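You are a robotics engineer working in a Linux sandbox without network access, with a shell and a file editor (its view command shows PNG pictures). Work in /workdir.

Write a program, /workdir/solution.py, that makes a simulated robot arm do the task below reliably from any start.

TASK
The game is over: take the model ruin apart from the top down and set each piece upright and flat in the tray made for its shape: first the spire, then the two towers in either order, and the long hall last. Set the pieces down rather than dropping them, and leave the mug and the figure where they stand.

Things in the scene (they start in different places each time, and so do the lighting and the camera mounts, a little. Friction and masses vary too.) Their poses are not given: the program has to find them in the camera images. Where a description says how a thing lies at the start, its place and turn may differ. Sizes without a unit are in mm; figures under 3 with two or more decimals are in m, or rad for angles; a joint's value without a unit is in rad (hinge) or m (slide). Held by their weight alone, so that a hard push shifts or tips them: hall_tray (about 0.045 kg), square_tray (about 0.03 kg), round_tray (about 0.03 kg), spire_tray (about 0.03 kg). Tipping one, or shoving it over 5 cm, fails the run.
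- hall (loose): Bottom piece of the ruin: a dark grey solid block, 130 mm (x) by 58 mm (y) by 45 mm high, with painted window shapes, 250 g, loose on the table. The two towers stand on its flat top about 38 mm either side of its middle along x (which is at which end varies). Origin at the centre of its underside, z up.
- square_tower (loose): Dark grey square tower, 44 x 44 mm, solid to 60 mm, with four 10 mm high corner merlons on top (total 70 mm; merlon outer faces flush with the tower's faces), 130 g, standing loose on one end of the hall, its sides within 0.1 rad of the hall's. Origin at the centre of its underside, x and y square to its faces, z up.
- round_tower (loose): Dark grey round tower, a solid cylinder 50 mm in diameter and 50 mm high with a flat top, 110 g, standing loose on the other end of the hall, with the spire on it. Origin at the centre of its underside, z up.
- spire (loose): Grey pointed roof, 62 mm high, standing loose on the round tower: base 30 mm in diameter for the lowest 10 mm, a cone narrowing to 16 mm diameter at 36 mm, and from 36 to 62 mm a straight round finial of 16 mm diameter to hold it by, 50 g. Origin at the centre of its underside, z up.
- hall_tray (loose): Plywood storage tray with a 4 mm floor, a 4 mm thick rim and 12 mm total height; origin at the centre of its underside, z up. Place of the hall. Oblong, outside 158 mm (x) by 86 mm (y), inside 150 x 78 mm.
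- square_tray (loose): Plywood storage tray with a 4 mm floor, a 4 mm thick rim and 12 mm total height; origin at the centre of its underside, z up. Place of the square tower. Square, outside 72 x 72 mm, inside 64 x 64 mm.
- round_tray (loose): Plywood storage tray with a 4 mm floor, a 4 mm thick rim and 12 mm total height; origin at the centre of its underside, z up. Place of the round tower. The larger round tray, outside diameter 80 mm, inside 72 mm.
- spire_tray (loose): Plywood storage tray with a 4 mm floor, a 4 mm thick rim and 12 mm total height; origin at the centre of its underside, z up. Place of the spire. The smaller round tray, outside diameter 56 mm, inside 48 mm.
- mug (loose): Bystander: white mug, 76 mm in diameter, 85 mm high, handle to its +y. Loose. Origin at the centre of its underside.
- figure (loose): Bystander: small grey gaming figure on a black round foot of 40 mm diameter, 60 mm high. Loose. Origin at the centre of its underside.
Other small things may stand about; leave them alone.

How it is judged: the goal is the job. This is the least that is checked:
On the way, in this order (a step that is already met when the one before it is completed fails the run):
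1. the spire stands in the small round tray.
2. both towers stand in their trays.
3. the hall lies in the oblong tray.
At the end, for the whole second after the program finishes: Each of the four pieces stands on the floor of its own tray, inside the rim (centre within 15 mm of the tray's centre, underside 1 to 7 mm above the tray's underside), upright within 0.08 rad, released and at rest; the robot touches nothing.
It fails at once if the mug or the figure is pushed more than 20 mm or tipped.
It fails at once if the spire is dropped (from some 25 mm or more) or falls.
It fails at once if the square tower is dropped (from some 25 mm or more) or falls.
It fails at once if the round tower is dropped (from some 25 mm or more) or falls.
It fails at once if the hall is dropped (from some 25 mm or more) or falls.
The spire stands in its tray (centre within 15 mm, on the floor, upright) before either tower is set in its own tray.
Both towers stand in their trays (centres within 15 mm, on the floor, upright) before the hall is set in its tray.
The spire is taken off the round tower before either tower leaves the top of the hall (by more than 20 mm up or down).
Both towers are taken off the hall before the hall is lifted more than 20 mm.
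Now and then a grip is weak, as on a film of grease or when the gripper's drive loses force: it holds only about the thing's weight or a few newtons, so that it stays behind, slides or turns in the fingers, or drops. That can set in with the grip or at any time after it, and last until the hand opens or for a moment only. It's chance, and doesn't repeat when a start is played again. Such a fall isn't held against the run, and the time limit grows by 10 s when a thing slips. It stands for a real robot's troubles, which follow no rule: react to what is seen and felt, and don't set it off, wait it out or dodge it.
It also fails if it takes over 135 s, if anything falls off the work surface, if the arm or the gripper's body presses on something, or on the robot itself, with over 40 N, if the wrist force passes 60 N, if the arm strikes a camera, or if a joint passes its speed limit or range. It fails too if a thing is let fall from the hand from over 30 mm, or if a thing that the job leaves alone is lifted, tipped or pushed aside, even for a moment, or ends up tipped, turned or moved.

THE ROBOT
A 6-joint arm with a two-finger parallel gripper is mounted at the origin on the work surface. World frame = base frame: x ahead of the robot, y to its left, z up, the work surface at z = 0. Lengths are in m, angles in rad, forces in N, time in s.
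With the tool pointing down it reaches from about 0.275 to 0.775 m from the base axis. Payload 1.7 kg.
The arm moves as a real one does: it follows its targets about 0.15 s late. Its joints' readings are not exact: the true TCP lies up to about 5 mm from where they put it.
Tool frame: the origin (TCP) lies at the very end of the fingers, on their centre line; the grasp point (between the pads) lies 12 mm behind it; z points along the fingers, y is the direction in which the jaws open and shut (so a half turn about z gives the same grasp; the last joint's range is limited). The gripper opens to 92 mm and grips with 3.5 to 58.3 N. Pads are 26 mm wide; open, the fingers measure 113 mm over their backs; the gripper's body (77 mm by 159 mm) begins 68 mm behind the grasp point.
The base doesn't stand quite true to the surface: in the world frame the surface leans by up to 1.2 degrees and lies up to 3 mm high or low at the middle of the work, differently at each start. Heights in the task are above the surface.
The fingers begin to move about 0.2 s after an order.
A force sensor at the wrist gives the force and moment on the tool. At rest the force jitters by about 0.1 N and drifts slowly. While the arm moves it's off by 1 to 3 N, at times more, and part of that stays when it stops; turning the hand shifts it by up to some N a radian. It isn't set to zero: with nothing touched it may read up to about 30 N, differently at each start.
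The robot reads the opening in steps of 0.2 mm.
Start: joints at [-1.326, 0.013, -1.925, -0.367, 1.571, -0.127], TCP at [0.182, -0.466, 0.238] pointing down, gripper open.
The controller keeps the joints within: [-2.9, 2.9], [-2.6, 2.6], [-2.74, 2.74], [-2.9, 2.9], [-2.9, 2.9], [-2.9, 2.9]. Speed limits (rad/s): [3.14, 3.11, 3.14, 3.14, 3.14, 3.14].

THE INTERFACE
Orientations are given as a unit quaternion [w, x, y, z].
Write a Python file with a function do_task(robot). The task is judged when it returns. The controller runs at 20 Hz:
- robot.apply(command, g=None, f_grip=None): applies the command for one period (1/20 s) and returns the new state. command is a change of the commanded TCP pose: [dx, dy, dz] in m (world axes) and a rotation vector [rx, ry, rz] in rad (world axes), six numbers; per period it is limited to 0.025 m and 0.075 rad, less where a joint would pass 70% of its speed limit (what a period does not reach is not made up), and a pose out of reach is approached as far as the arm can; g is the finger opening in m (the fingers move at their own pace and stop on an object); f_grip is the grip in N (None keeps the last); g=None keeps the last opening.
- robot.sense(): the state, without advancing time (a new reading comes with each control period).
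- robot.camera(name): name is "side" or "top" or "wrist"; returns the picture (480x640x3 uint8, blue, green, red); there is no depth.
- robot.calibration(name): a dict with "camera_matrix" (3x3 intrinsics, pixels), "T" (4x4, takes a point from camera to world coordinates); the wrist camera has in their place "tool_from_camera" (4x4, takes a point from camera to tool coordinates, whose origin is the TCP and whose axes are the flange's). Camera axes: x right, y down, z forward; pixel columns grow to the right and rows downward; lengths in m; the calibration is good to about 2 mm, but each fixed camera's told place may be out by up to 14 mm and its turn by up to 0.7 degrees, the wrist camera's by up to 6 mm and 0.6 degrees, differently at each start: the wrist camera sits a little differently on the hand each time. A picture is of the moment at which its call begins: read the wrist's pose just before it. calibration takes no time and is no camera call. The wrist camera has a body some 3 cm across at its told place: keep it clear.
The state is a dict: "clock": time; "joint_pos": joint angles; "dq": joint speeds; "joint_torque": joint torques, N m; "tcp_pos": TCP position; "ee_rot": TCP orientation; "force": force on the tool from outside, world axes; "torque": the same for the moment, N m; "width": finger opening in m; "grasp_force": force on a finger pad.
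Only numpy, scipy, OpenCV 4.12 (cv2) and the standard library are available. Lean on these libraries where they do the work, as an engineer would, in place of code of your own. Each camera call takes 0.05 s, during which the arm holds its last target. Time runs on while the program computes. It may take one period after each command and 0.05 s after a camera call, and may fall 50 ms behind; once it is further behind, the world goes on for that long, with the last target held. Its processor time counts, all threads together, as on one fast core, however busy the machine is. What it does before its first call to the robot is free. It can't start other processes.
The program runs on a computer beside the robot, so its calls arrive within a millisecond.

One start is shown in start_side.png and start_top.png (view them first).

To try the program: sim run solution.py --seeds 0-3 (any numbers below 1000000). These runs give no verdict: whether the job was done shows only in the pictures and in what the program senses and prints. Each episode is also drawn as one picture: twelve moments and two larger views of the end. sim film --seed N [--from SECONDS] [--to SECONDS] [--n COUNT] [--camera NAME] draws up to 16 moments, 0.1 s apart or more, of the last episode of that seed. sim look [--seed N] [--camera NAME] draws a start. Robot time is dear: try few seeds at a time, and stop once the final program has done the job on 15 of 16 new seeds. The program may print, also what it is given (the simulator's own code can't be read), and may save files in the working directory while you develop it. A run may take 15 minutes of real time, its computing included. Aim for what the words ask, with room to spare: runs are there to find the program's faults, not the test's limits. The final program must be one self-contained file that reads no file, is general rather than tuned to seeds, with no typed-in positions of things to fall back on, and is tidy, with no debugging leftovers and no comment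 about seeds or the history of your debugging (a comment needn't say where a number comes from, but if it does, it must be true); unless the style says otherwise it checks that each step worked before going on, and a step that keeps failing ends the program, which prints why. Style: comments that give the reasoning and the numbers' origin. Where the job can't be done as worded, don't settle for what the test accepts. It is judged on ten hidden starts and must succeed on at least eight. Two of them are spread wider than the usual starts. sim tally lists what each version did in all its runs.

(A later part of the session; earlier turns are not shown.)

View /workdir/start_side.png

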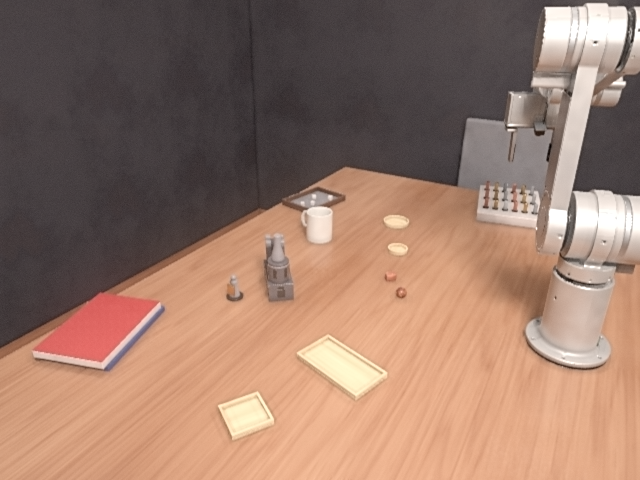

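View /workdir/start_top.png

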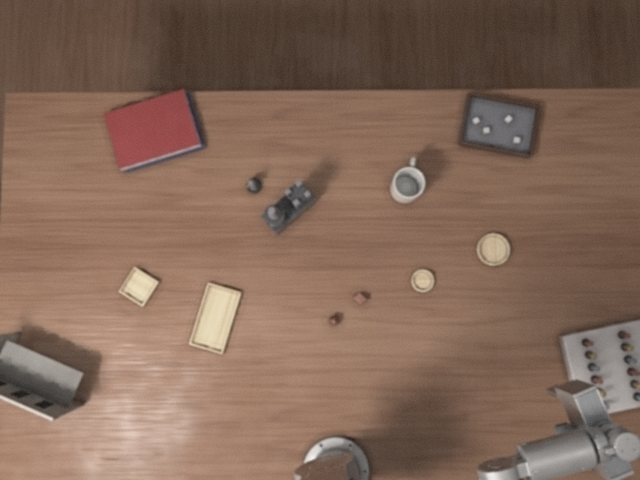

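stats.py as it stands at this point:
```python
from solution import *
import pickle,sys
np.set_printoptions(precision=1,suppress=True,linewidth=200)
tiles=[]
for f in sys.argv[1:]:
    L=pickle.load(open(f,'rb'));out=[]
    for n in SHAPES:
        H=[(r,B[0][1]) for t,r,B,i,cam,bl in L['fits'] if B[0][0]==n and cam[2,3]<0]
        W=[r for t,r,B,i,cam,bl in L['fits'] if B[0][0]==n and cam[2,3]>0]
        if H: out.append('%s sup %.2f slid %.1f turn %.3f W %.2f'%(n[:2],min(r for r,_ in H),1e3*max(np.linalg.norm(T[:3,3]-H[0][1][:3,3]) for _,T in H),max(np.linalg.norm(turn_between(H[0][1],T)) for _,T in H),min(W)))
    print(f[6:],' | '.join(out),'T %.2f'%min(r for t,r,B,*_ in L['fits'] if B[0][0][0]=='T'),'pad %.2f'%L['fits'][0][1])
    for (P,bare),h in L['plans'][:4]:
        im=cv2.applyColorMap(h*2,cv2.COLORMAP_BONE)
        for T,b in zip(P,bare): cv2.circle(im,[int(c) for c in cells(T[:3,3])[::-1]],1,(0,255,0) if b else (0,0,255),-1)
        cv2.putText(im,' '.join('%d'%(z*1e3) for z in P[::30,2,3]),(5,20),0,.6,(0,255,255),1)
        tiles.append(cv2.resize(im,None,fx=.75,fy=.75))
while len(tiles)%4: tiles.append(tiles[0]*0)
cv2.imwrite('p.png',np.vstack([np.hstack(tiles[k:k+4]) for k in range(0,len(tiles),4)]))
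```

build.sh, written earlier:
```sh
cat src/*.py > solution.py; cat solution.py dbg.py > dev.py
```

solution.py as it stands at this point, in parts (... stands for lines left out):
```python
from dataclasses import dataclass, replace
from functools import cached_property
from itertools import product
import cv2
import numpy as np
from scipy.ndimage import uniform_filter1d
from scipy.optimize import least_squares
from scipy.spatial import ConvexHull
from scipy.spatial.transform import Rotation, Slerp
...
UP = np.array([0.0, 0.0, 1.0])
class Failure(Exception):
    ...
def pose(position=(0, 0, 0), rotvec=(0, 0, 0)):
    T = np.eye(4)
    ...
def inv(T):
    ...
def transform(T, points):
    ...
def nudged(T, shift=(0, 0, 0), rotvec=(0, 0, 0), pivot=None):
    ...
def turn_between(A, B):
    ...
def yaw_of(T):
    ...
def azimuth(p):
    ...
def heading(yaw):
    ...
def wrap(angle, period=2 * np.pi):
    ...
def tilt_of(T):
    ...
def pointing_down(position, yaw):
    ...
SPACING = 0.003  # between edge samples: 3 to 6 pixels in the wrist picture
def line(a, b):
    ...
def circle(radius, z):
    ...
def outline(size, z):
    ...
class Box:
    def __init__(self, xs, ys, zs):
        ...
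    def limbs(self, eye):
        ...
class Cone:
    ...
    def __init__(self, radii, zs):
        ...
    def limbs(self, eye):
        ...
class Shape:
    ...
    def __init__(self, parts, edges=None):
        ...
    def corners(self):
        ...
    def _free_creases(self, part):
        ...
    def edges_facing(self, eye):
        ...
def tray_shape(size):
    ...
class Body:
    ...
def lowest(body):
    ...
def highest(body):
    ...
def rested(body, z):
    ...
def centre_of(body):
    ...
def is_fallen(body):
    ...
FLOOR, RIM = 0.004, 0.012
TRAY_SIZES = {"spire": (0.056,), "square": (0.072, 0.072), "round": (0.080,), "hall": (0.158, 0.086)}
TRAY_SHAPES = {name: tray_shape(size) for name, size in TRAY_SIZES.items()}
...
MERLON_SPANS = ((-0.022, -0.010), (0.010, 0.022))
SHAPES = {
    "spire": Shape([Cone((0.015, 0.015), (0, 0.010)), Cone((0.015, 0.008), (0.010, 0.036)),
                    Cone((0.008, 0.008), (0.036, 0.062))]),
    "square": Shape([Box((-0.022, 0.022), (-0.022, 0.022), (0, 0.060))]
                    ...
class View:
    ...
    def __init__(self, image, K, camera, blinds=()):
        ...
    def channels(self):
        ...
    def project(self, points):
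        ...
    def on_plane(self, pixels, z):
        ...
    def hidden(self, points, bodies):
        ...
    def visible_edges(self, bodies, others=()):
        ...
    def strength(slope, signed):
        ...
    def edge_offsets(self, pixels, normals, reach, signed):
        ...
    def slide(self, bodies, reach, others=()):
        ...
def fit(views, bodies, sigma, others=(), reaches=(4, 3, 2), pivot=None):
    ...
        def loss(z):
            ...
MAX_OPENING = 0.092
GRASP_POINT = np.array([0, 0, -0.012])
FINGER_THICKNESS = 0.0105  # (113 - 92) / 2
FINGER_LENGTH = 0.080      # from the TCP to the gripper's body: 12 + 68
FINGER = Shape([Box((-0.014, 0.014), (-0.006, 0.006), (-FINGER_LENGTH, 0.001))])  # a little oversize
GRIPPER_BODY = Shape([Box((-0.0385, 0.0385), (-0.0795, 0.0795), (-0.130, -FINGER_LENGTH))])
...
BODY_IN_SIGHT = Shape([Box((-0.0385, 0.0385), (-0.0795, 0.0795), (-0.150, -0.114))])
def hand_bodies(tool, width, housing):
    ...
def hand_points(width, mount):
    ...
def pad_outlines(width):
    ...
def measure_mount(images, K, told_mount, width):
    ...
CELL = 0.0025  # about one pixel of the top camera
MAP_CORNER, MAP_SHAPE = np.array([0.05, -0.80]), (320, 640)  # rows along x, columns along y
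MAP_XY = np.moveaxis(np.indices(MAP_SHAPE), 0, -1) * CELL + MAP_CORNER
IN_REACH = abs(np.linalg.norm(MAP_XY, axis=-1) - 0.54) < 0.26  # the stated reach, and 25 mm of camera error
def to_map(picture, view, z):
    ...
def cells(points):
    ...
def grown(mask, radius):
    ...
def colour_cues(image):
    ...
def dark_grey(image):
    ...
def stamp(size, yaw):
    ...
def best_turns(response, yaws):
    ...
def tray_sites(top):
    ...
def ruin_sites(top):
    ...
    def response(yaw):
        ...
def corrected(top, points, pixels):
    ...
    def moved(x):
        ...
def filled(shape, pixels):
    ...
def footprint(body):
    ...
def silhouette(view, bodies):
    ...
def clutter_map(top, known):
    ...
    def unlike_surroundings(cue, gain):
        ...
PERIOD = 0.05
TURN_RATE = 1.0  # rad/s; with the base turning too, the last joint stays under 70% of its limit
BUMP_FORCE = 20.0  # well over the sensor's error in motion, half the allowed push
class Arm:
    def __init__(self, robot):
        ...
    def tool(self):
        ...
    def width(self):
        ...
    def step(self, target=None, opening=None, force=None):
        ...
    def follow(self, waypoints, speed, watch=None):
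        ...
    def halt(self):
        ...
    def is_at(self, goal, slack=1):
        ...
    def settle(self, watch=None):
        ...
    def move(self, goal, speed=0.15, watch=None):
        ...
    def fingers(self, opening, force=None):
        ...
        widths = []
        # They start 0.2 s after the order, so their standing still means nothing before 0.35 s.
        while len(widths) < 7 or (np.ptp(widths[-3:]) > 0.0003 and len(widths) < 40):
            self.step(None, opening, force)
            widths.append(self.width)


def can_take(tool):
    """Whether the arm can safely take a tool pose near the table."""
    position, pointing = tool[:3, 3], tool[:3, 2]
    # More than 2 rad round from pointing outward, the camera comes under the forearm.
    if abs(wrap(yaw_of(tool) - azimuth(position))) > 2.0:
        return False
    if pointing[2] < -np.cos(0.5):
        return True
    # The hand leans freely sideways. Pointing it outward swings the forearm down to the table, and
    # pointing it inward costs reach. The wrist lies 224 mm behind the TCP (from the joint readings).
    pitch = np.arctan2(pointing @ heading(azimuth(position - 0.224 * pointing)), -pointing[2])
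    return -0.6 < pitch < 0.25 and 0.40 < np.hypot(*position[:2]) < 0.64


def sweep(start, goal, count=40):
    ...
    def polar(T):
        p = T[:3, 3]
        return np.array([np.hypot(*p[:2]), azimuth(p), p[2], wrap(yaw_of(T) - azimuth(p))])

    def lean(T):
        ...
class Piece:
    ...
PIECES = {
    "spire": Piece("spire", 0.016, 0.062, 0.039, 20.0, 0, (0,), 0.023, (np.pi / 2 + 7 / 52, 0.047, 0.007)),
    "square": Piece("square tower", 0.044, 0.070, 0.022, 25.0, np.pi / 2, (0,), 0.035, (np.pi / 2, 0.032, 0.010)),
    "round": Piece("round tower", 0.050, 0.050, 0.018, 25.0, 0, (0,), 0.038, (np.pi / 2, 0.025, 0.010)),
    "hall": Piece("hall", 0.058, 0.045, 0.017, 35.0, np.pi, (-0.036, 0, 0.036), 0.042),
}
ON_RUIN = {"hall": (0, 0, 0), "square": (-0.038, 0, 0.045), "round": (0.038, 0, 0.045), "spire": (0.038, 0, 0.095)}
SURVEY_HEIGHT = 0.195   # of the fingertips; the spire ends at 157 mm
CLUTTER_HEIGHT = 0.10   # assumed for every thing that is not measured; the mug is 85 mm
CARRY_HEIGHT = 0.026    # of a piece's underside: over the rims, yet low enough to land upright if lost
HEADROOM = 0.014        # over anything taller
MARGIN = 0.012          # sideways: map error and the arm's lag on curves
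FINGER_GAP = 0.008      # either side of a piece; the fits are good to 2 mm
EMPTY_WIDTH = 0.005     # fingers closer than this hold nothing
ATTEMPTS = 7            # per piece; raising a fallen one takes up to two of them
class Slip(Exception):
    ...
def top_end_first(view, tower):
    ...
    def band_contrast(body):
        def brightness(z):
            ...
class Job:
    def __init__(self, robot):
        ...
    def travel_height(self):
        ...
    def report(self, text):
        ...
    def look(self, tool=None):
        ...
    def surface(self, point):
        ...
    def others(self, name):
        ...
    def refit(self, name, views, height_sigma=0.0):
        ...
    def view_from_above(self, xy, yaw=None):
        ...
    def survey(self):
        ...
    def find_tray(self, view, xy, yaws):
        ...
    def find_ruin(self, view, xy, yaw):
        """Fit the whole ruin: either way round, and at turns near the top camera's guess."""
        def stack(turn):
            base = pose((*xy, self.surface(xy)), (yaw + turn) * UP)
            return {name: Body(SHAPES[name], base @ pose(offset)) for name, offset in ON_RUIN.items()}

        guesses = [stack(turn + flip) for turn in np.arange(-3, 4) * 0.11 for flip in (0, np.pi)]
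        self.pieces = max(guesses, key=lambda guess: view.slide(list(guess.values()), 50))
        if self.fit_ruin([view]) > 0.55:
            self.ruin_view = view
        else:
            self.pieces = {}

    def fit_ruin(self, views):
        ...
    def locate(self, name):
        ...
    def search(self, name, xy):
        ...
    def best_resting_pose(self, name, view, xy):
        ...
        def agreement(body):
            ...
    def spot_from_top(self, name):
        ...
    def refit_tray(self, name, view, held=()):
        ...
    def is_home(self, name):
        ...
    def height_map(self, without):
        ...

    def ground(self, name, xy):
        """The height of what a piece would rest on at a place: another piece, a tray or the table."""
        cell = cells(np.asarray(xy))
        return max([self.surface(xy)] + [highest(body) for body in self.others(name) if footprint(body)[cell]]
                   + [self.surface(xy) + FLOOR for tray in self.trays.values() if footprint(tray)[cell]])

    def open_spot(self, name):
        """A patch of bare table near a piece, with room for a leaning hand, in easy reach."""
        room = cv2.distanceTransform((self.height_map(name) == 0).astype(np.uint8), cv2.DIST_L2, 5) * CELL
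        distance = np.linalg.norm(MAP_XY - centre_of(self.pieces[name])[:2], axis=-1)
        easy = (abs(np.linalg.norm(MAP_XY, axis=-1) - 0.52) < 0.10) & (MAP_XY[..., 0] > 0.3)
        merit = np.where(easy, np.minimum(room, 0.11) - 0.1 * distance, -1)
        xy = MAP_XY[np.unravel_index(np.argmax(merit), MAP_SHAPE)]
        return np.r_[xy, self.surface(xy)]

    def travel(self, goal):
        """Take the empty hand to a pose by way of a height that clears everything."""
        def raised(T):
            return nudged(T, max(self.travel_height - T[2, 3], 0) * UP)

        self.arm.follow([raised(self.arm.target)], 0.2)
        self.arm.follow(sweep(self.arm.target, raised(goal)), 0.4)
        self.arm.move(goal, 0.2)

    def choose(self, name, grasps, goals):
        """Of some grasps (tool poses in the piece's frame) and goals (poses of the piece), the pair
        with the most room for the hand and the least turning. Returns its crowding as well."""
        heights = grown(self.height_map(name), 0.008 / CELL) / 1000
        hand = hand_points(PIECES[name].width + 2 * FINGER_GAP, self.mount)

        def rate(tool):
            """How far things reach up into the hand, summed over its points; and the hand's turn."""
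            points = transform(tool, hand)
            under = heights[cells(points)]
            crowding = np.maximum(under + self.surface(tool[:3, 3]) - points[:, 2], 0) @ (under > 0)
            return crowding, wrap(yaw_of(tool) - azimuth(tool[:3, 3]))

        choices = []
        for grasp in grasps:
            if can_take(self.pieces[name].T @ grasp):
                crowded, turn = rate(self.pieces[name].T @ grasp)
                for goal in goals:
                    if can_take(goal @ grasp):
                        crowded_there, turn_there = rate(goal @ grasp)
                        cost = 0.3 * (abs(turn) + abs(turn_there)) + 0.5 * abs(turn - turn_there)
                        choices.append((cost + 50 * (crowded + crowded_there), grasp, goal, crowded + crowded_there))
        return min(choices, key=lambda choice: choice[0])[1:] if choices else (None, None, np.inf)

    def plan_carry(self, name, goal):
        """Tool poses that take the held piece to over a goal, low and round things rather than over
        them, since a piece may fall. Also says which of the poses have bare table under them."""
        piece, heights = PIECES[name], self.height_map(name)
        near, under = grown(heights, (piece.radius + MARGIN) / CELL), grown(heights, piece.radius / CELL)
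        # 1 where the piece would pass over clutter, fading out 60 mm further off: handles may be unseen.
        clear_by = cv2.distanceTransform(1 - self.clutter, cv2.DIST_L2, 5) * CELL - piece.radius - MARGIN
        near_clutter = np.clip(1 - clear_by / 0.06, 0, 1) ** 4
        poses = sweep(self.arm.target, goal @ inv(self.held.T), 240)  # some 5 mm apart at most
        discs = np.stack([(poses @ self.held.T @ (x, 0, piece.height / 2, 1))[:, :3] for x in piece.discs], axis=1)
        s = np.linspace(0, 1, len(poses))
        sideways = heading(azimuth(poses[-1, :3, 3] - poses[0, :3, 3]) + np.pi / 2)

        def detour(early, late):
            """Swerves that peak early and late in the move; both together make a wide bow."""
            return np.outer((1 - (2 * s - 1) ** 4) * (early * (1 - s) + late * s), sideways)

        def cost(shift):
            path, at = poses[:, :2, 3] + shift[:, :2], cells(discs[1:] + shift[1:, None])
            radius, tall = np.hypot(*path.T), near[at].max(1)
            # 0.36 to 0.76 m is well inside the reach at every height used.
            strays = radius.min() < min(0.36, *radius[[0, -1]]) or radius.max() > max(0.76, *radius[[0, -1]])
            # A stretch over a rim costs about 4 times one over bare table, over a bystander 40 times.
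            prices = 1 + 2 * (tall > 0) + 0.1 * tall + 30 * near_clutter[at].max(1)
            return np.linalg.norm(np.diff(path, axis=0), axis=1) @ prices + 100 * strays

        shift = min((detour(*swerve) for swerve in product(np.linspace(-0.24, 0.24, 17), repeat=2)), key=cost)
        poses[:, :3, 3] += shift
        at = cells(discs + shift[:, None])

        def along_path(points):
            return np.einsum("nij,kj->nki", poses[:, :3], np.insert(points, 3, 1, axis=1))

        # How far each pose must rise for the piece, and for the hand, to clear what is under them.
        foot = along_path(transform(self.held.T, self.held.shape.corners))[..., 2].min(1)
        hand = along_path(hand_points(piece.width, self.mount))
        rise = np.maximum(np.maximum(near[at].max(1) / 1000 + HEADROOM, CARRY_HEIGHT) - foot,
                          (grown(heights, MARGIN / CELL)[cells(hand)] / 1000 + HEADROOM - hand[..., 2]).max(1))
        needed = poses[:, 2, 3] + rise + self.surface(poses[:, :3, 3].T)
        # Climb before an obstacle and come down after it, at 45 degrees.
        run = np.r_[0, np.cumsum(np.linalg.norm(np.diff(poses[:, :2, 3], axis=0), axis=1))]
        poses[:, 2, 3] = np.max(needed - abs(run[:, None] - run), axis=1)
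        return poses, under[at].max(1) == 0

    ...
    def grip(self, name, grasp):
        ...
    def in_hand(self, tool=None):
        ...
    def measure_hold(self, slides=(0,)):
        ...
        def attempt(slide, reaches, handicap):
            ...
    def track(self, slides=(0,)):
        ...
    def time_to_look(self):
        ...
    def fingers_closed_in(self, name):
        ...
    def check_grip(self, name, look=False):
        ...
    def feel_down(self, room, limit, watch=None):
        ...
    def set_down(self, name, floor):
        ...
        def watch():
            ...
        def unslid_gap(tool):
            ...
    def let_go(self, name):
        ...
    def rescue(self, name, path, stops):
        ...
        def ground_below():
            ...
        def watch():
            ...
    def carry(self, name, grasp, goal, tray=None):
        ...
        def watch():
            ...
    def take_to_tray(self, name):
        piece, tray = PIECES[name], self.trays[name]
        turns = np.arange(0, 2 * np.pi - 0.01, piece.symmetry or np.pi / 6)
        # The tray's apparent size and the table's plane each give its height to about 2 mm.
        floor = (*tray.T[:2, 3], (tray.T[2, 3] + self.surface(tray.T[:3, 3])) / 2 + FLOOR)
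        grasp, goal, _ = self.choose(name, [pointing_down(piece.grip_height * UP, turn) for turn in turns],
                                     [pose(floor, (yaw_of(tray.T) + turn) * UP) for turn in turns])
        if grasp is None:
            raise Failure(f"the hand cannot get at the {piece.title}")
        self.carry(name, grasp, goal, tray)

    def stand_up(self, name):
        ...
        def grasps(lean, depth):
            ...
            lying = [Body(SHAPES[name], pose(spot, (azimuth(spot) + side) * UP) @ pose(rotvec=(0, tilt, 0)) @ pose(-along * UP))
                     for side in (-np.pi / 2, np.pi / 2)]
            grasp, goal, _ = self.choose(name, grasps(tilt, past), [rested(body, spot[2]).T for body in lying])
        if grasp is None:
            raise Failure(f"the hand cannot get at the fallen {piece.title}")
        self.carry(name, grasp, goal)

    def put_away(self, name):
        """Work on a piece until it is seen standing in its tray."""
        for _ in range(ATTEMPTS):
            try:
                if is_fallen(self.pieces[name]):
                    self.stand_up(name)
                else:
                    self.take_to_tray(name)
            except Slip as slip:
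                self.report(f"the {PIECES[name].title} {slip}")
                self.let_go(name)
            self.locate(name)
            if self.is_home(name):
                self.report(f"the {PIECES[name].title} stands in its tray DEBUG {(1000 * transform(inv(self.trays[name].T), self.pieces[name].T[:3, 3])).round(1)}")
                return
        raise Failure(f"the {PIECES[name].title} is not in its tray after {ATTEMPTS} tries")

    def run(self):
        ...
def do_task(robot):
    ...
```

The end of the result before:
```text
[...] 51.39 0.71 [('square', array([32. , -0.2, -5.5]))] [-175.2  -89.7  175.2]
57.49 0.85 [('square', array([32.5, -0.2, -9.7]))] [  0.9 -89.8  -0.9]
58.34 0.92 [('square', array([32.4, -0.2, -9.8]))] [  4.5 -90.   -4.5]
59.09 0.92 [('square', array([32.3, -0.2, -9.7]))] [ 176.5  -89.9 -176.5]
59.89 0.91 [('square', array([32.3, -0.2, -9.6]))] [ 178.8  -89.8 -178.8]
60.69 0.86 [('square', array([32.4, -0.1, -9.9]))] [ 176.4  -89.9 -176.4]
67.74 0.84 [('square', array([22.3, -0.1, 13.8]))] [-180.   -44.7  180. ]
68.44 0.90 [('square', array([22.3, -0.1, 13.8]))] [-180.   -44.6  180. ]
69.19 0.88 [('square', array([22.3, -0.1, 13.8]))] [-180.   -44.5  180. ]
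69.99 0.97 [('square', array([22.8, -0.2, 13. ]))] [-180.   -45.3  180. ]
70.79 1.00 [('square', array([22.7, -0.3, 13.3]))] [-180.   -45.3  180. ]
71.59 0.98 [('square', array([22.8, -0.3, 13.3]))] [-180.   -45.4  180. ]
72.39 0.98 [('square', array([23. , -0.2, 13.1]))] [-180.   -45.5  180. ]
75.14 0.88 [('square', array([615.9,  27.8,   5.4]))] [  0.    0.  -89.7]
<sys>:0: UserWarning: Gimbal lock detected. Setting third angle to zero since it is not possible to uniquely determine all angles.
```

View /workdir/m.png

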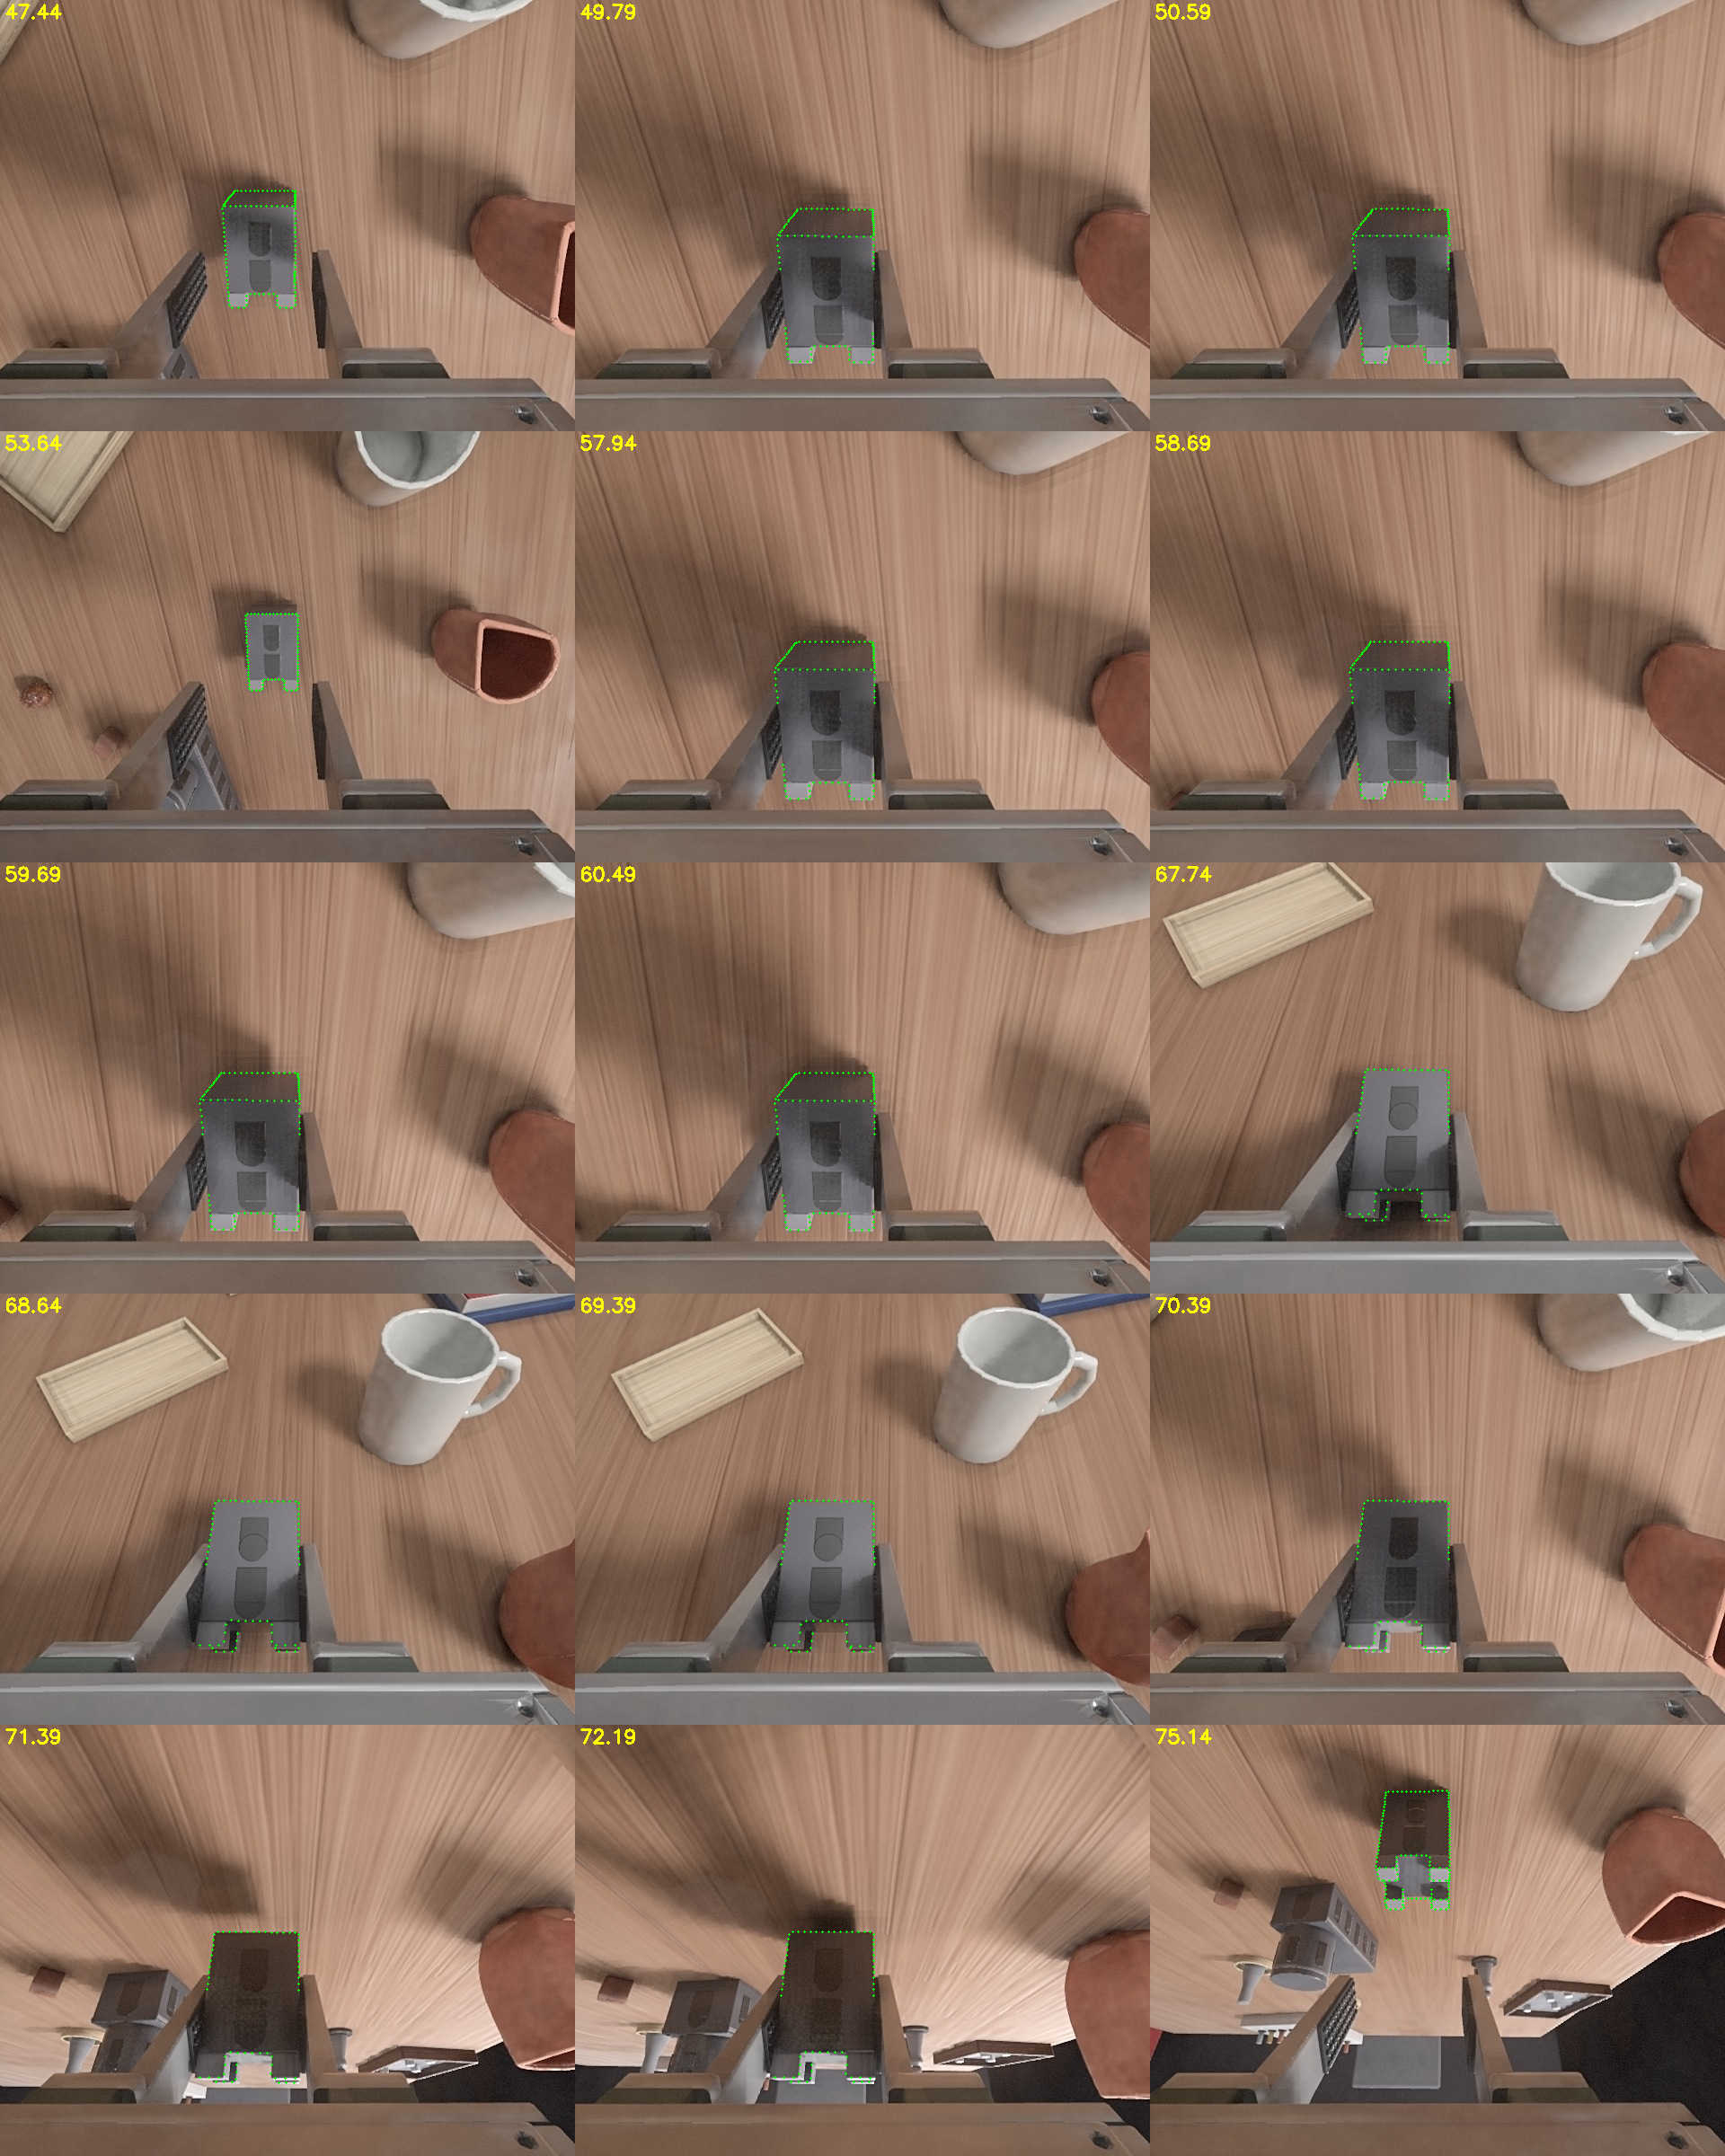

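```bash
cd /workdir; python3 - <<'E'
p='src/f_job.py';s=open(p).read()
def between(a,b,new):
    global s
    i=s.index(a);j=s.index(b,i);s=s[:i]+new+s[j:]
between("    def open_spot(","    def travel(",'''    def open_spots(self, name):
        """Some roomy patches of bare table in easy reach, 60 mm or more apart, preferably near a piece."""
        room = cv2.distanceTransform((self.height_map(name) == 0).astype(np.uint8), cv2.DIST_L2, 5) * CELL
        merit = np.minimum(room, 0.11) - 0.1 * np.linalg.norm(MAP_XY - centre_of(self.pieces[name])[:2], axis=-1)
        free = (abs(np.linalg.norm(MAP_XY, axis=-1) - 0.52) < 0.10) & (MAP_XY[..., 0] > 0.3) & (room > 0.06)
        spots = []
        while free.any() and len(spots) < 10:
            xy = MAP_XY[np.unravel_index(np.argmax(np.where(free, merit, -1)), MAP_SHAPE)]
            spots.append(np.r_[xy, self.surface(xy)])
            free &= np.linalg.norm(MAP_XY - xy, axis=-1) > 0.06
        return spots

''')
between("    def choose(","    def plan_carry",'''    def crowding_gauge(self, name):
        """A function of a tool pose: how far things would reach up into the open hand there, in m,
        summed over its points. It is infinite for a pose that the arm cannot take."""
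        heights = grown(self.height_map(name), 0.008 / CELL) / 1000
        hand = hand_points(PIECES[name].width + 2 * FINGER_GAP, self.mount)

        def crowding(tool):
            if not can_take(tool):
                return np.inf
            points = transform(tool, hand)
            under = heights[cells(points)]
            return np.maximum(under + self.surface(tool[:3, 3]) - points[:, 2], 0) @ (under > 0)

        return crowding

    def choose(self, name, grasps, goals):
        """Of some grasps (tool poses in the piece's frame) and goals (poses of the piece), the pair
        with the most room for the hand, and then with the least turning and travel."""
        crowding, start = self.crowding_gauge(name), self.pieces[name].T

        def cost(grasp, goal):
            here, there = start @ grasp, goal @ grasp
            a, b = hand_turn(here), hand_turn(there)
            return (50 * (crowding(here) + crowding(there)) + 0.3 * (abs(a) + abs(b)) + 0.5 * abs(a - b)
                    + 3 * np.linalg.norm(there[:3, 3] - here[:3, 3]))

        best = min(product(grasps, goals), key=lambda pair: cost(*pair), default=None)
        if best is None or np.isinf(cost(*best)):
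            raise Failure(f"the hand cannot get at the {PIECES[name].title}")
        return best

''')
between("        grasp, goal, _ = self.choose(name, [pointing_down","    def put_away",'''        grasps = [pointing_down(piece.grip_height * UP, turn) for turn in turns]
        goals = [pose(floor, (yaw_of(tray.T) + turn) * UP) for turn in turns]
        self.carry(name, *self.choose(name, grasps, goals), tray)

    def stand_up(self, name):
        """One step in raising a fallen piece. It is gripped with the hand leaning halfway towards its
        top, and put down with the hand leaning the other way. Where the hand cannot lean so, the
        piece is first moved, still lying, to a free place and turned across the arm."""
        if not PIECES[name].fallen:
            raise Failure(f"the {PIECES[name].title} lies on its side and is too long to be turned back")
        tilt, along, past = PIECES[name].fallen
        crowding, spots = self.crowding_gauge(name), self.open_spots(name)

        def grasps(lean):
            return [pose(along * UP, (0, -lean, 0)) @ pointing_down(-past * UP, flip) for flip in (0, np.pi)]

        def roomy_grasps(T):
            return [grasp for grasp in grasps(tilt / 2) if crowding(T @ grasp) < 0.01]

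        def lying(spot, side):
            T = pose(spot, (azimuth(spot) + side) * UP) @ pose(rotvec=(0, tilt, 0)) @ pose(-along * UP)
            return rested(Body(SHAPES[name], T), spot[2]).T

        if leaning := roomy_grasps(self.pieces[name].T):
            goals = [pose(spot, turn * UP) for spot in spots for turn in np.arange(12) * np.pi / 6]
            self.carry(name, *self.choose(name, leaning, goals))
        else:
            goals = [lying(spot, side) for spot in spots for side in (-np.pi / 2, np.pi / 2)]
            self.carry(name, *self.choose(name, grasps(tilt), [goal for goal in goals if roomy_grasps(goal)]))

''')
s=s.replace("self.fit_ruin([view]) > 0.55","self.fit_ruin([view]) > 0.45")
import re
s=re.sub(r'        self.report\(f"DEBUG landed.*\n','',s)
s=re.sub(r' DEBUG \{.*\}"\)','")',s)
open(p,'w').write(s)
p='src/e_arm.py';s=open(p).read()
s=s.replace('''def can_take(''','''def hand_turn(tool):
    """How far the hand is turned from having its camera on the side away from the base."""
    return wrap(yaw_of(tool) - azimuth(tool[:3, 3]))


def can_take(''').replace("if abs(wrap(yaw_of(tool) - azimuth(position))) > 2.0:","if abs(hand_turn(tool)) > 2.0:").replace("p[2], wrap(yaw_of(T) - azimuth(p))])","p[2], hand_turn(T)])").replace("More than 2 rad round from pointing outward, the camera comes under the forearm.","Turned more than 2 rad, the camera starts to come under the forearm.")
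open(p,'w').write(s)
E
cat >> dbg.py <<'E'
_ih=Job.is_home
def _ih2(s,n):
    r=_ih(s,n); print('   ',n,r,(1000*transform(inv(s.trays[n].T),s.pieces[n].T[:3,3])).round(1)); return r
Job.is_home=_ih2
E
sh build.sh; grep -n DEBUG solution.py; python3 show.py d/run_30272271.pk 6 14.3 6
```

View /workdir/m.png

```bash
cd /workdir; mkdir -p old; mv d/run* old; sim run dev.py --seeds 200-207; python3 stats.py d/run*
```

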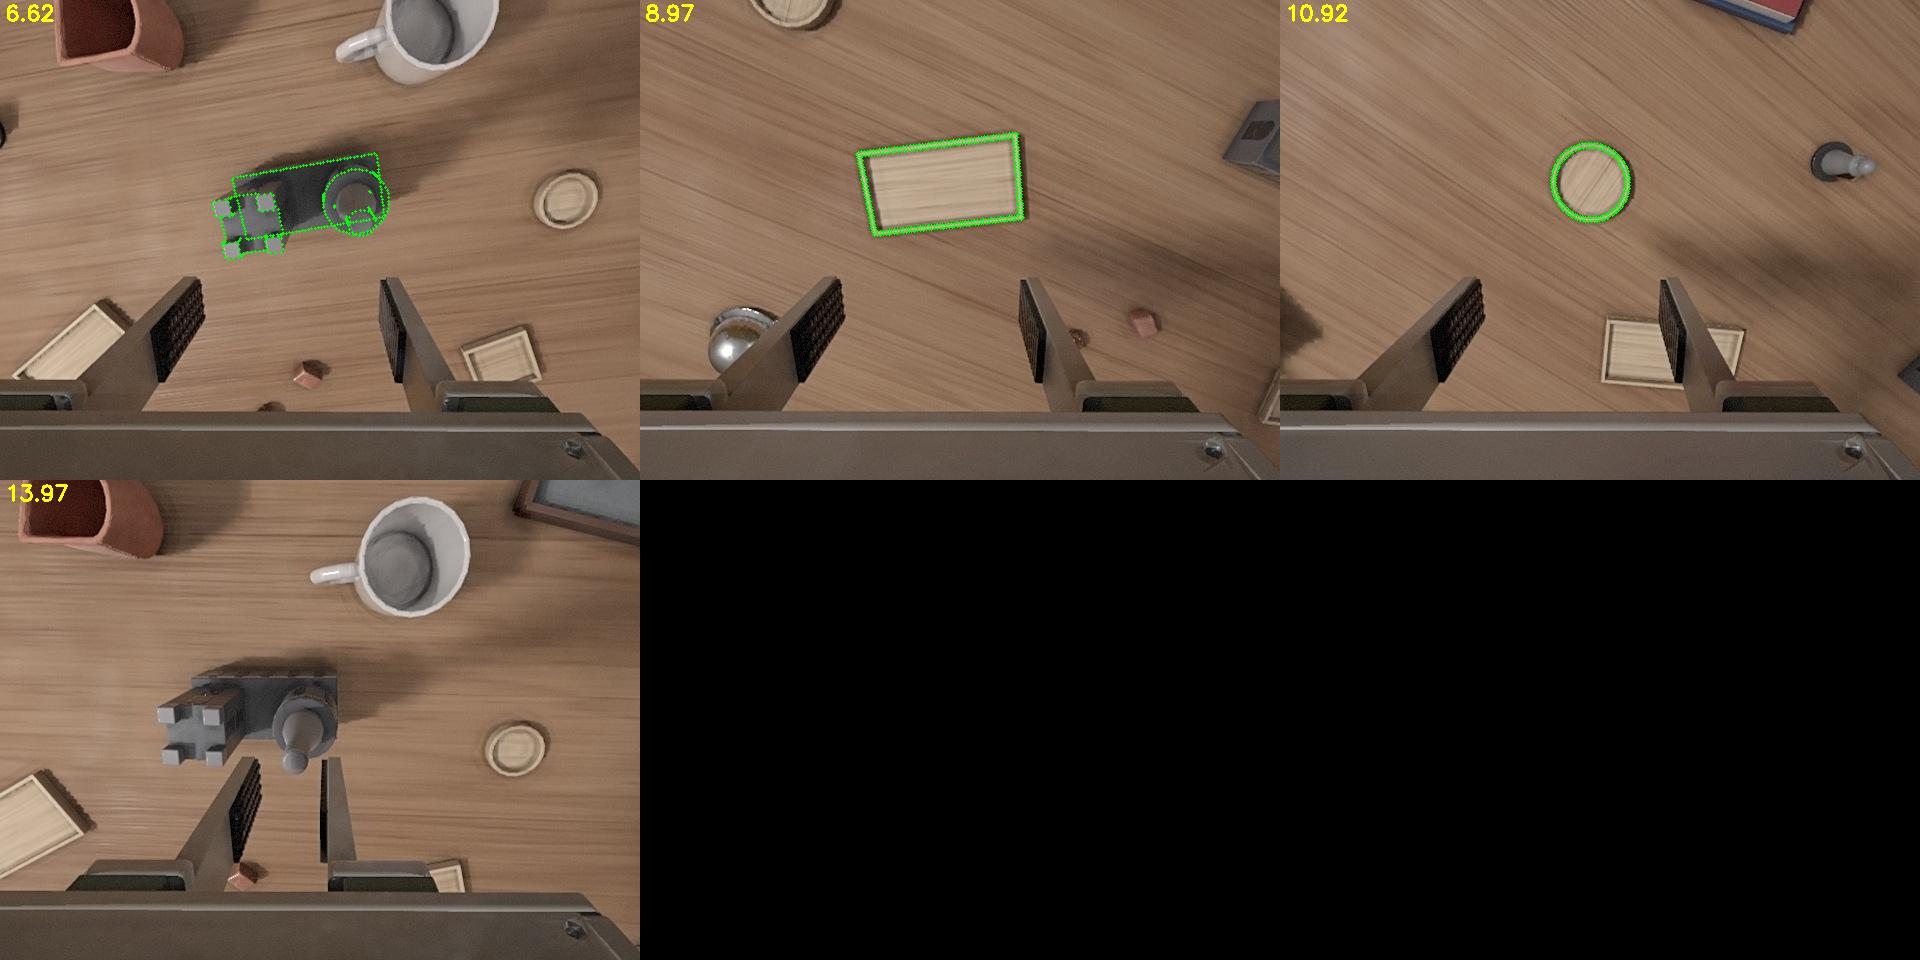

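```text
seed 200: ran (68.4 s, 0.8 s of it while the program computed)
  peaks (forces smoothed over 0.04 s; joint_speed as a share of its limit): {'wrist_N': 5.22, 'joint_speed': 0.26}
  printed:
        spire True [-1.3 -0.3  7.4]
     21.1 s: the spire stands in its tray
        square True [-0.2  0.6  0.9]
     36.4 s: the square tower stands in its tray
        round True [ 0.7 -0.3  5. ]
     49.5 s: the round tower stands in its tray
        hall True [-1.6  0.4  3.9]
     66.9 s: the hall stands in its tray
    log d/run_33586858.pk
seed 201: ran (66.23 s, 1.38 s of it while the program computed)
  peaks (forces smoothed over 0.04 s; joint_speed as a share of its limit): {'wrist_N': 4.55, 'joint_speed': 0.45}
  printed:
        spire True [ 0.1 -0.6  6.5]
     24.2 s: the spire stands in its tray
        square True [-0.4 -0.4  3.8]
     35.9 s: the square tower stands in its tray
        round True [ 1.  -0.8  3.5]
     49.0 s: the round tower stands in its tray
        hall True [-3.7 -0.5  3.1]
     64.7 s: the hall stands in its tray
    log d/run_32808782.pk
seed 202: ran (63.54 s, 0.94 s of it while the program computed)
  peaks (forces smoothed over 0.04 s; joint_speed as a share of its limit): {'wrist_N': 6.14, 'joint_speed': 0.29}
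  printed:
        spire True [-0.   0.1  7.7]
     24.0 s: the spire stands in its tray
        square True [ 0.9 -0.4  1.7]
     35.6 s: the square tower stands in its tray
        round True [ 0.6 -1.6  5.3]
     47.7 s: the round tower stands in its tray
        hall True [0.9 0.4 2.5]
     62.0 s: the hall stands in its tray
    log d/run_32636683.pk
seed 203: ran (70.03 s, 0.98 s of it while the program computed)
  peaks (forces smoothed over 0.04 s; joint_speed as a share of its limit): {'wrist_N': 6.18, 'joint_speed': 0.28}
  printed:
        spire True [-0.8  0.2  8.4]
     23.7 s: the spire stands in its tray
     31.9 s: the square tower moved in the fingers
        square False [-79.6  -2.4  -1.2]
        square True [ 0.1 -0.1  2.8]
     45.0 s: the square tower stands in its tray
        round True [0.8 0.  5.5]
     56.4 s: the round tower stands in its tray
        hall True [0.9 0.4 2.2]
     68.4 s: the hall stands in its tray
    log d/run_33249327.pk
seed 204: ran (63.23 s, 1.07 s of it while the program computed)
  peaks (forces smoothed over 0.04 s; joint_speed as a share of its limit): {'wrist_N': 5.94, 'joint_speed': 0.36}
  printed:
        spire True [ 0.  -0.   3.9]
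     23.4 s: the spire stands in its tray
        square True [ 0.1 -0.5  2.1]
     36.2 s: the square tower stands in its tray
        round True [ 1.  -1.3  3.2]
     48.7 s: the round tower stands in its tray
        hall True [-2.8  0.5  4.3]
     61.7 s: the hall stands in its tray
    log d/run_33687714.pk
seed 205: stopped at 22.67 s: the force at the wrist passed 60 N (22.67 s, 1.66 s of it while the program computed)
  peaks (forces smoothed over 0.04 s; joint_speed as a share of its limit): {'wrist_N': 60.07, 'joint_speed': 0.31}
  printed:
     12.6 s: the spire is not where it was
     18.8 s: found the spire on its side
        spire False [-363.8  450.7   20.7]
seed 206: ran (70.14 s, 1.09 s of it while the program computed)
  peaks (forces smoothed over 0.04 s; joint_speed as a share of its limit): {'wrist_N': 9.79, 'joint_speed': 0.36}
  printed:
        spire True [-2.7 -1.1  4.1]
     27.5 s: the spire stands in its tray
        square True [0.5 0.  2.9]
     43.8 s: the square tower stands in its tray
        round True [ 0.8 -1.5  4.2]
     53.1 s: the round tower stands in its tray
        hall True [0.7 0.8 2.9]
     68.5 s: the hall stands in its tray
    log d/run_34868128.pk
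seed 207: ran (73.88 s, 0.97 s of it while the program computed)
  peaks (forces smoothed over 0.04 s; joint_speed as a share of its limit): {'wrist_N': 7.73, 'joint_speed': 0.27}
  printed:
        spire True [1.6 0.1 7.1]
     25.1 s: the spire stands in its tray
     33.9 s: the square tower moved in the fingers
        square True [ 1.  -0.1  1.7]
     38.3 s: the square tower stands in its tray
     42.5 s: the round tower is held with only 9.0 N
        round False [ 11.5 528.3  41.8]
        round True [ 1.7 -0.8  2.7]
     58.1 s: the round tower stands in its tray
        hall True [-0.8 -2.5  2. ]
     72.3 s: the hall stands in its tray
    log d/run_34388044.pk
seed 200 drawn, picture: /workdir/pics/film_28_200.png
seed 201 drawn, picture: /workdir/pics/film_28_201.png
seed 202 drawn, picture: /workdir/pics/film_28_202.png
seed 203 drawn, picture: /workdir/pics/film_28_203.png
seed 204 drawn, picture: /workdir/pics/film_28_204.png
seed 205 drawn, picture: /workdir/pics/film_28_205.png
seed 206 drawn, picture: /workdir/pics/film_28_206.png
seed 207 drawn, picture: /workdir/pics/film_28_207.png
8 run
32636683.pk sp sup 0.73 slid 1.8 turn 0.014 W 0.55 | sq sup 0.66 slid 1.8 turn 0.012 W 0.81 | ro sup 0.71 slid 2.9 turn 0.044 W 0.71 | ha sup 0.84 slid 1.8 turn 0.017 W 0.72 T 0.90 pad 0.99
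32808782.pk sp sup 0.65 slid 1.3 turn 0.021 W 0.86 | sq sup 0.69 slid 2.0 turn 0.022 W 0.82 | ro sup 0.70 slid 0.9 turn 0.010 W 0.80 | ha sup 0.76 slid 2.1 turn 0.016 W 0.59 T 0.93 pad 0.99
33249327.pk sp sup 0.85 slid 1.7 turn 0.016 W 0.66 | sq sup 0.56 slid 6.3 turn 0.027 W 0.83 | ro sup 0.76 slid 0.6 turn 0.015 W 0.69 | ha sup 0.85 slid 1.3 turn 0.006 W 0.66 T 0.86 pad 0.95
33586858.pk sp sup 0.88 slid 2.3 turn 0.021 W 0.61 | sq sup 0.72 slid 1.1 turn 0.013 W 0.85 | ro sup 0.67 slid 1.3 turn 0.009 W 0.81 | ha sup 0.76 slid 1.4 turn 0.019 W 0.55 T 0.86 pad 0.87
33687714.pk sp sup 0.84 slid 1.3 turn 0.006 W 0.76 | sq sup 0.73 slid 0.6 turn 0.005 W 0.85 | ro sup 0.80 slid 0.6 turn 0.008 W 0.75 | ha sup 0.87 slid 1.3 turn 0.006 W 0.69 T 0.89 pad 0.98
34388044.pk sp sup 0.78 slid 1.6 turn 0.020 W 0.79 | sq sup 0.72 slid 4.0 turn 0.003 W 0.89 | ro sup 0.74 slid 7.9 turn 0.049 W 0.77 | ha sup 0.89 slid 0.8 turn 0.016 W 0.65 T 0.89 pad 0.85
34868128.pk sp sup 0.54 slid 1.8 turn 0.023 W 0.67 | sq sup 0.73 slid 0.7 turn 0.008 W 0.81 | ro sup 0.33 slid 3.7 turn 0.027 W 0.60 | ha sup 0.81 slid 1.7 turn 0.025 W 0.55 T 0.90 pad 0.96
```

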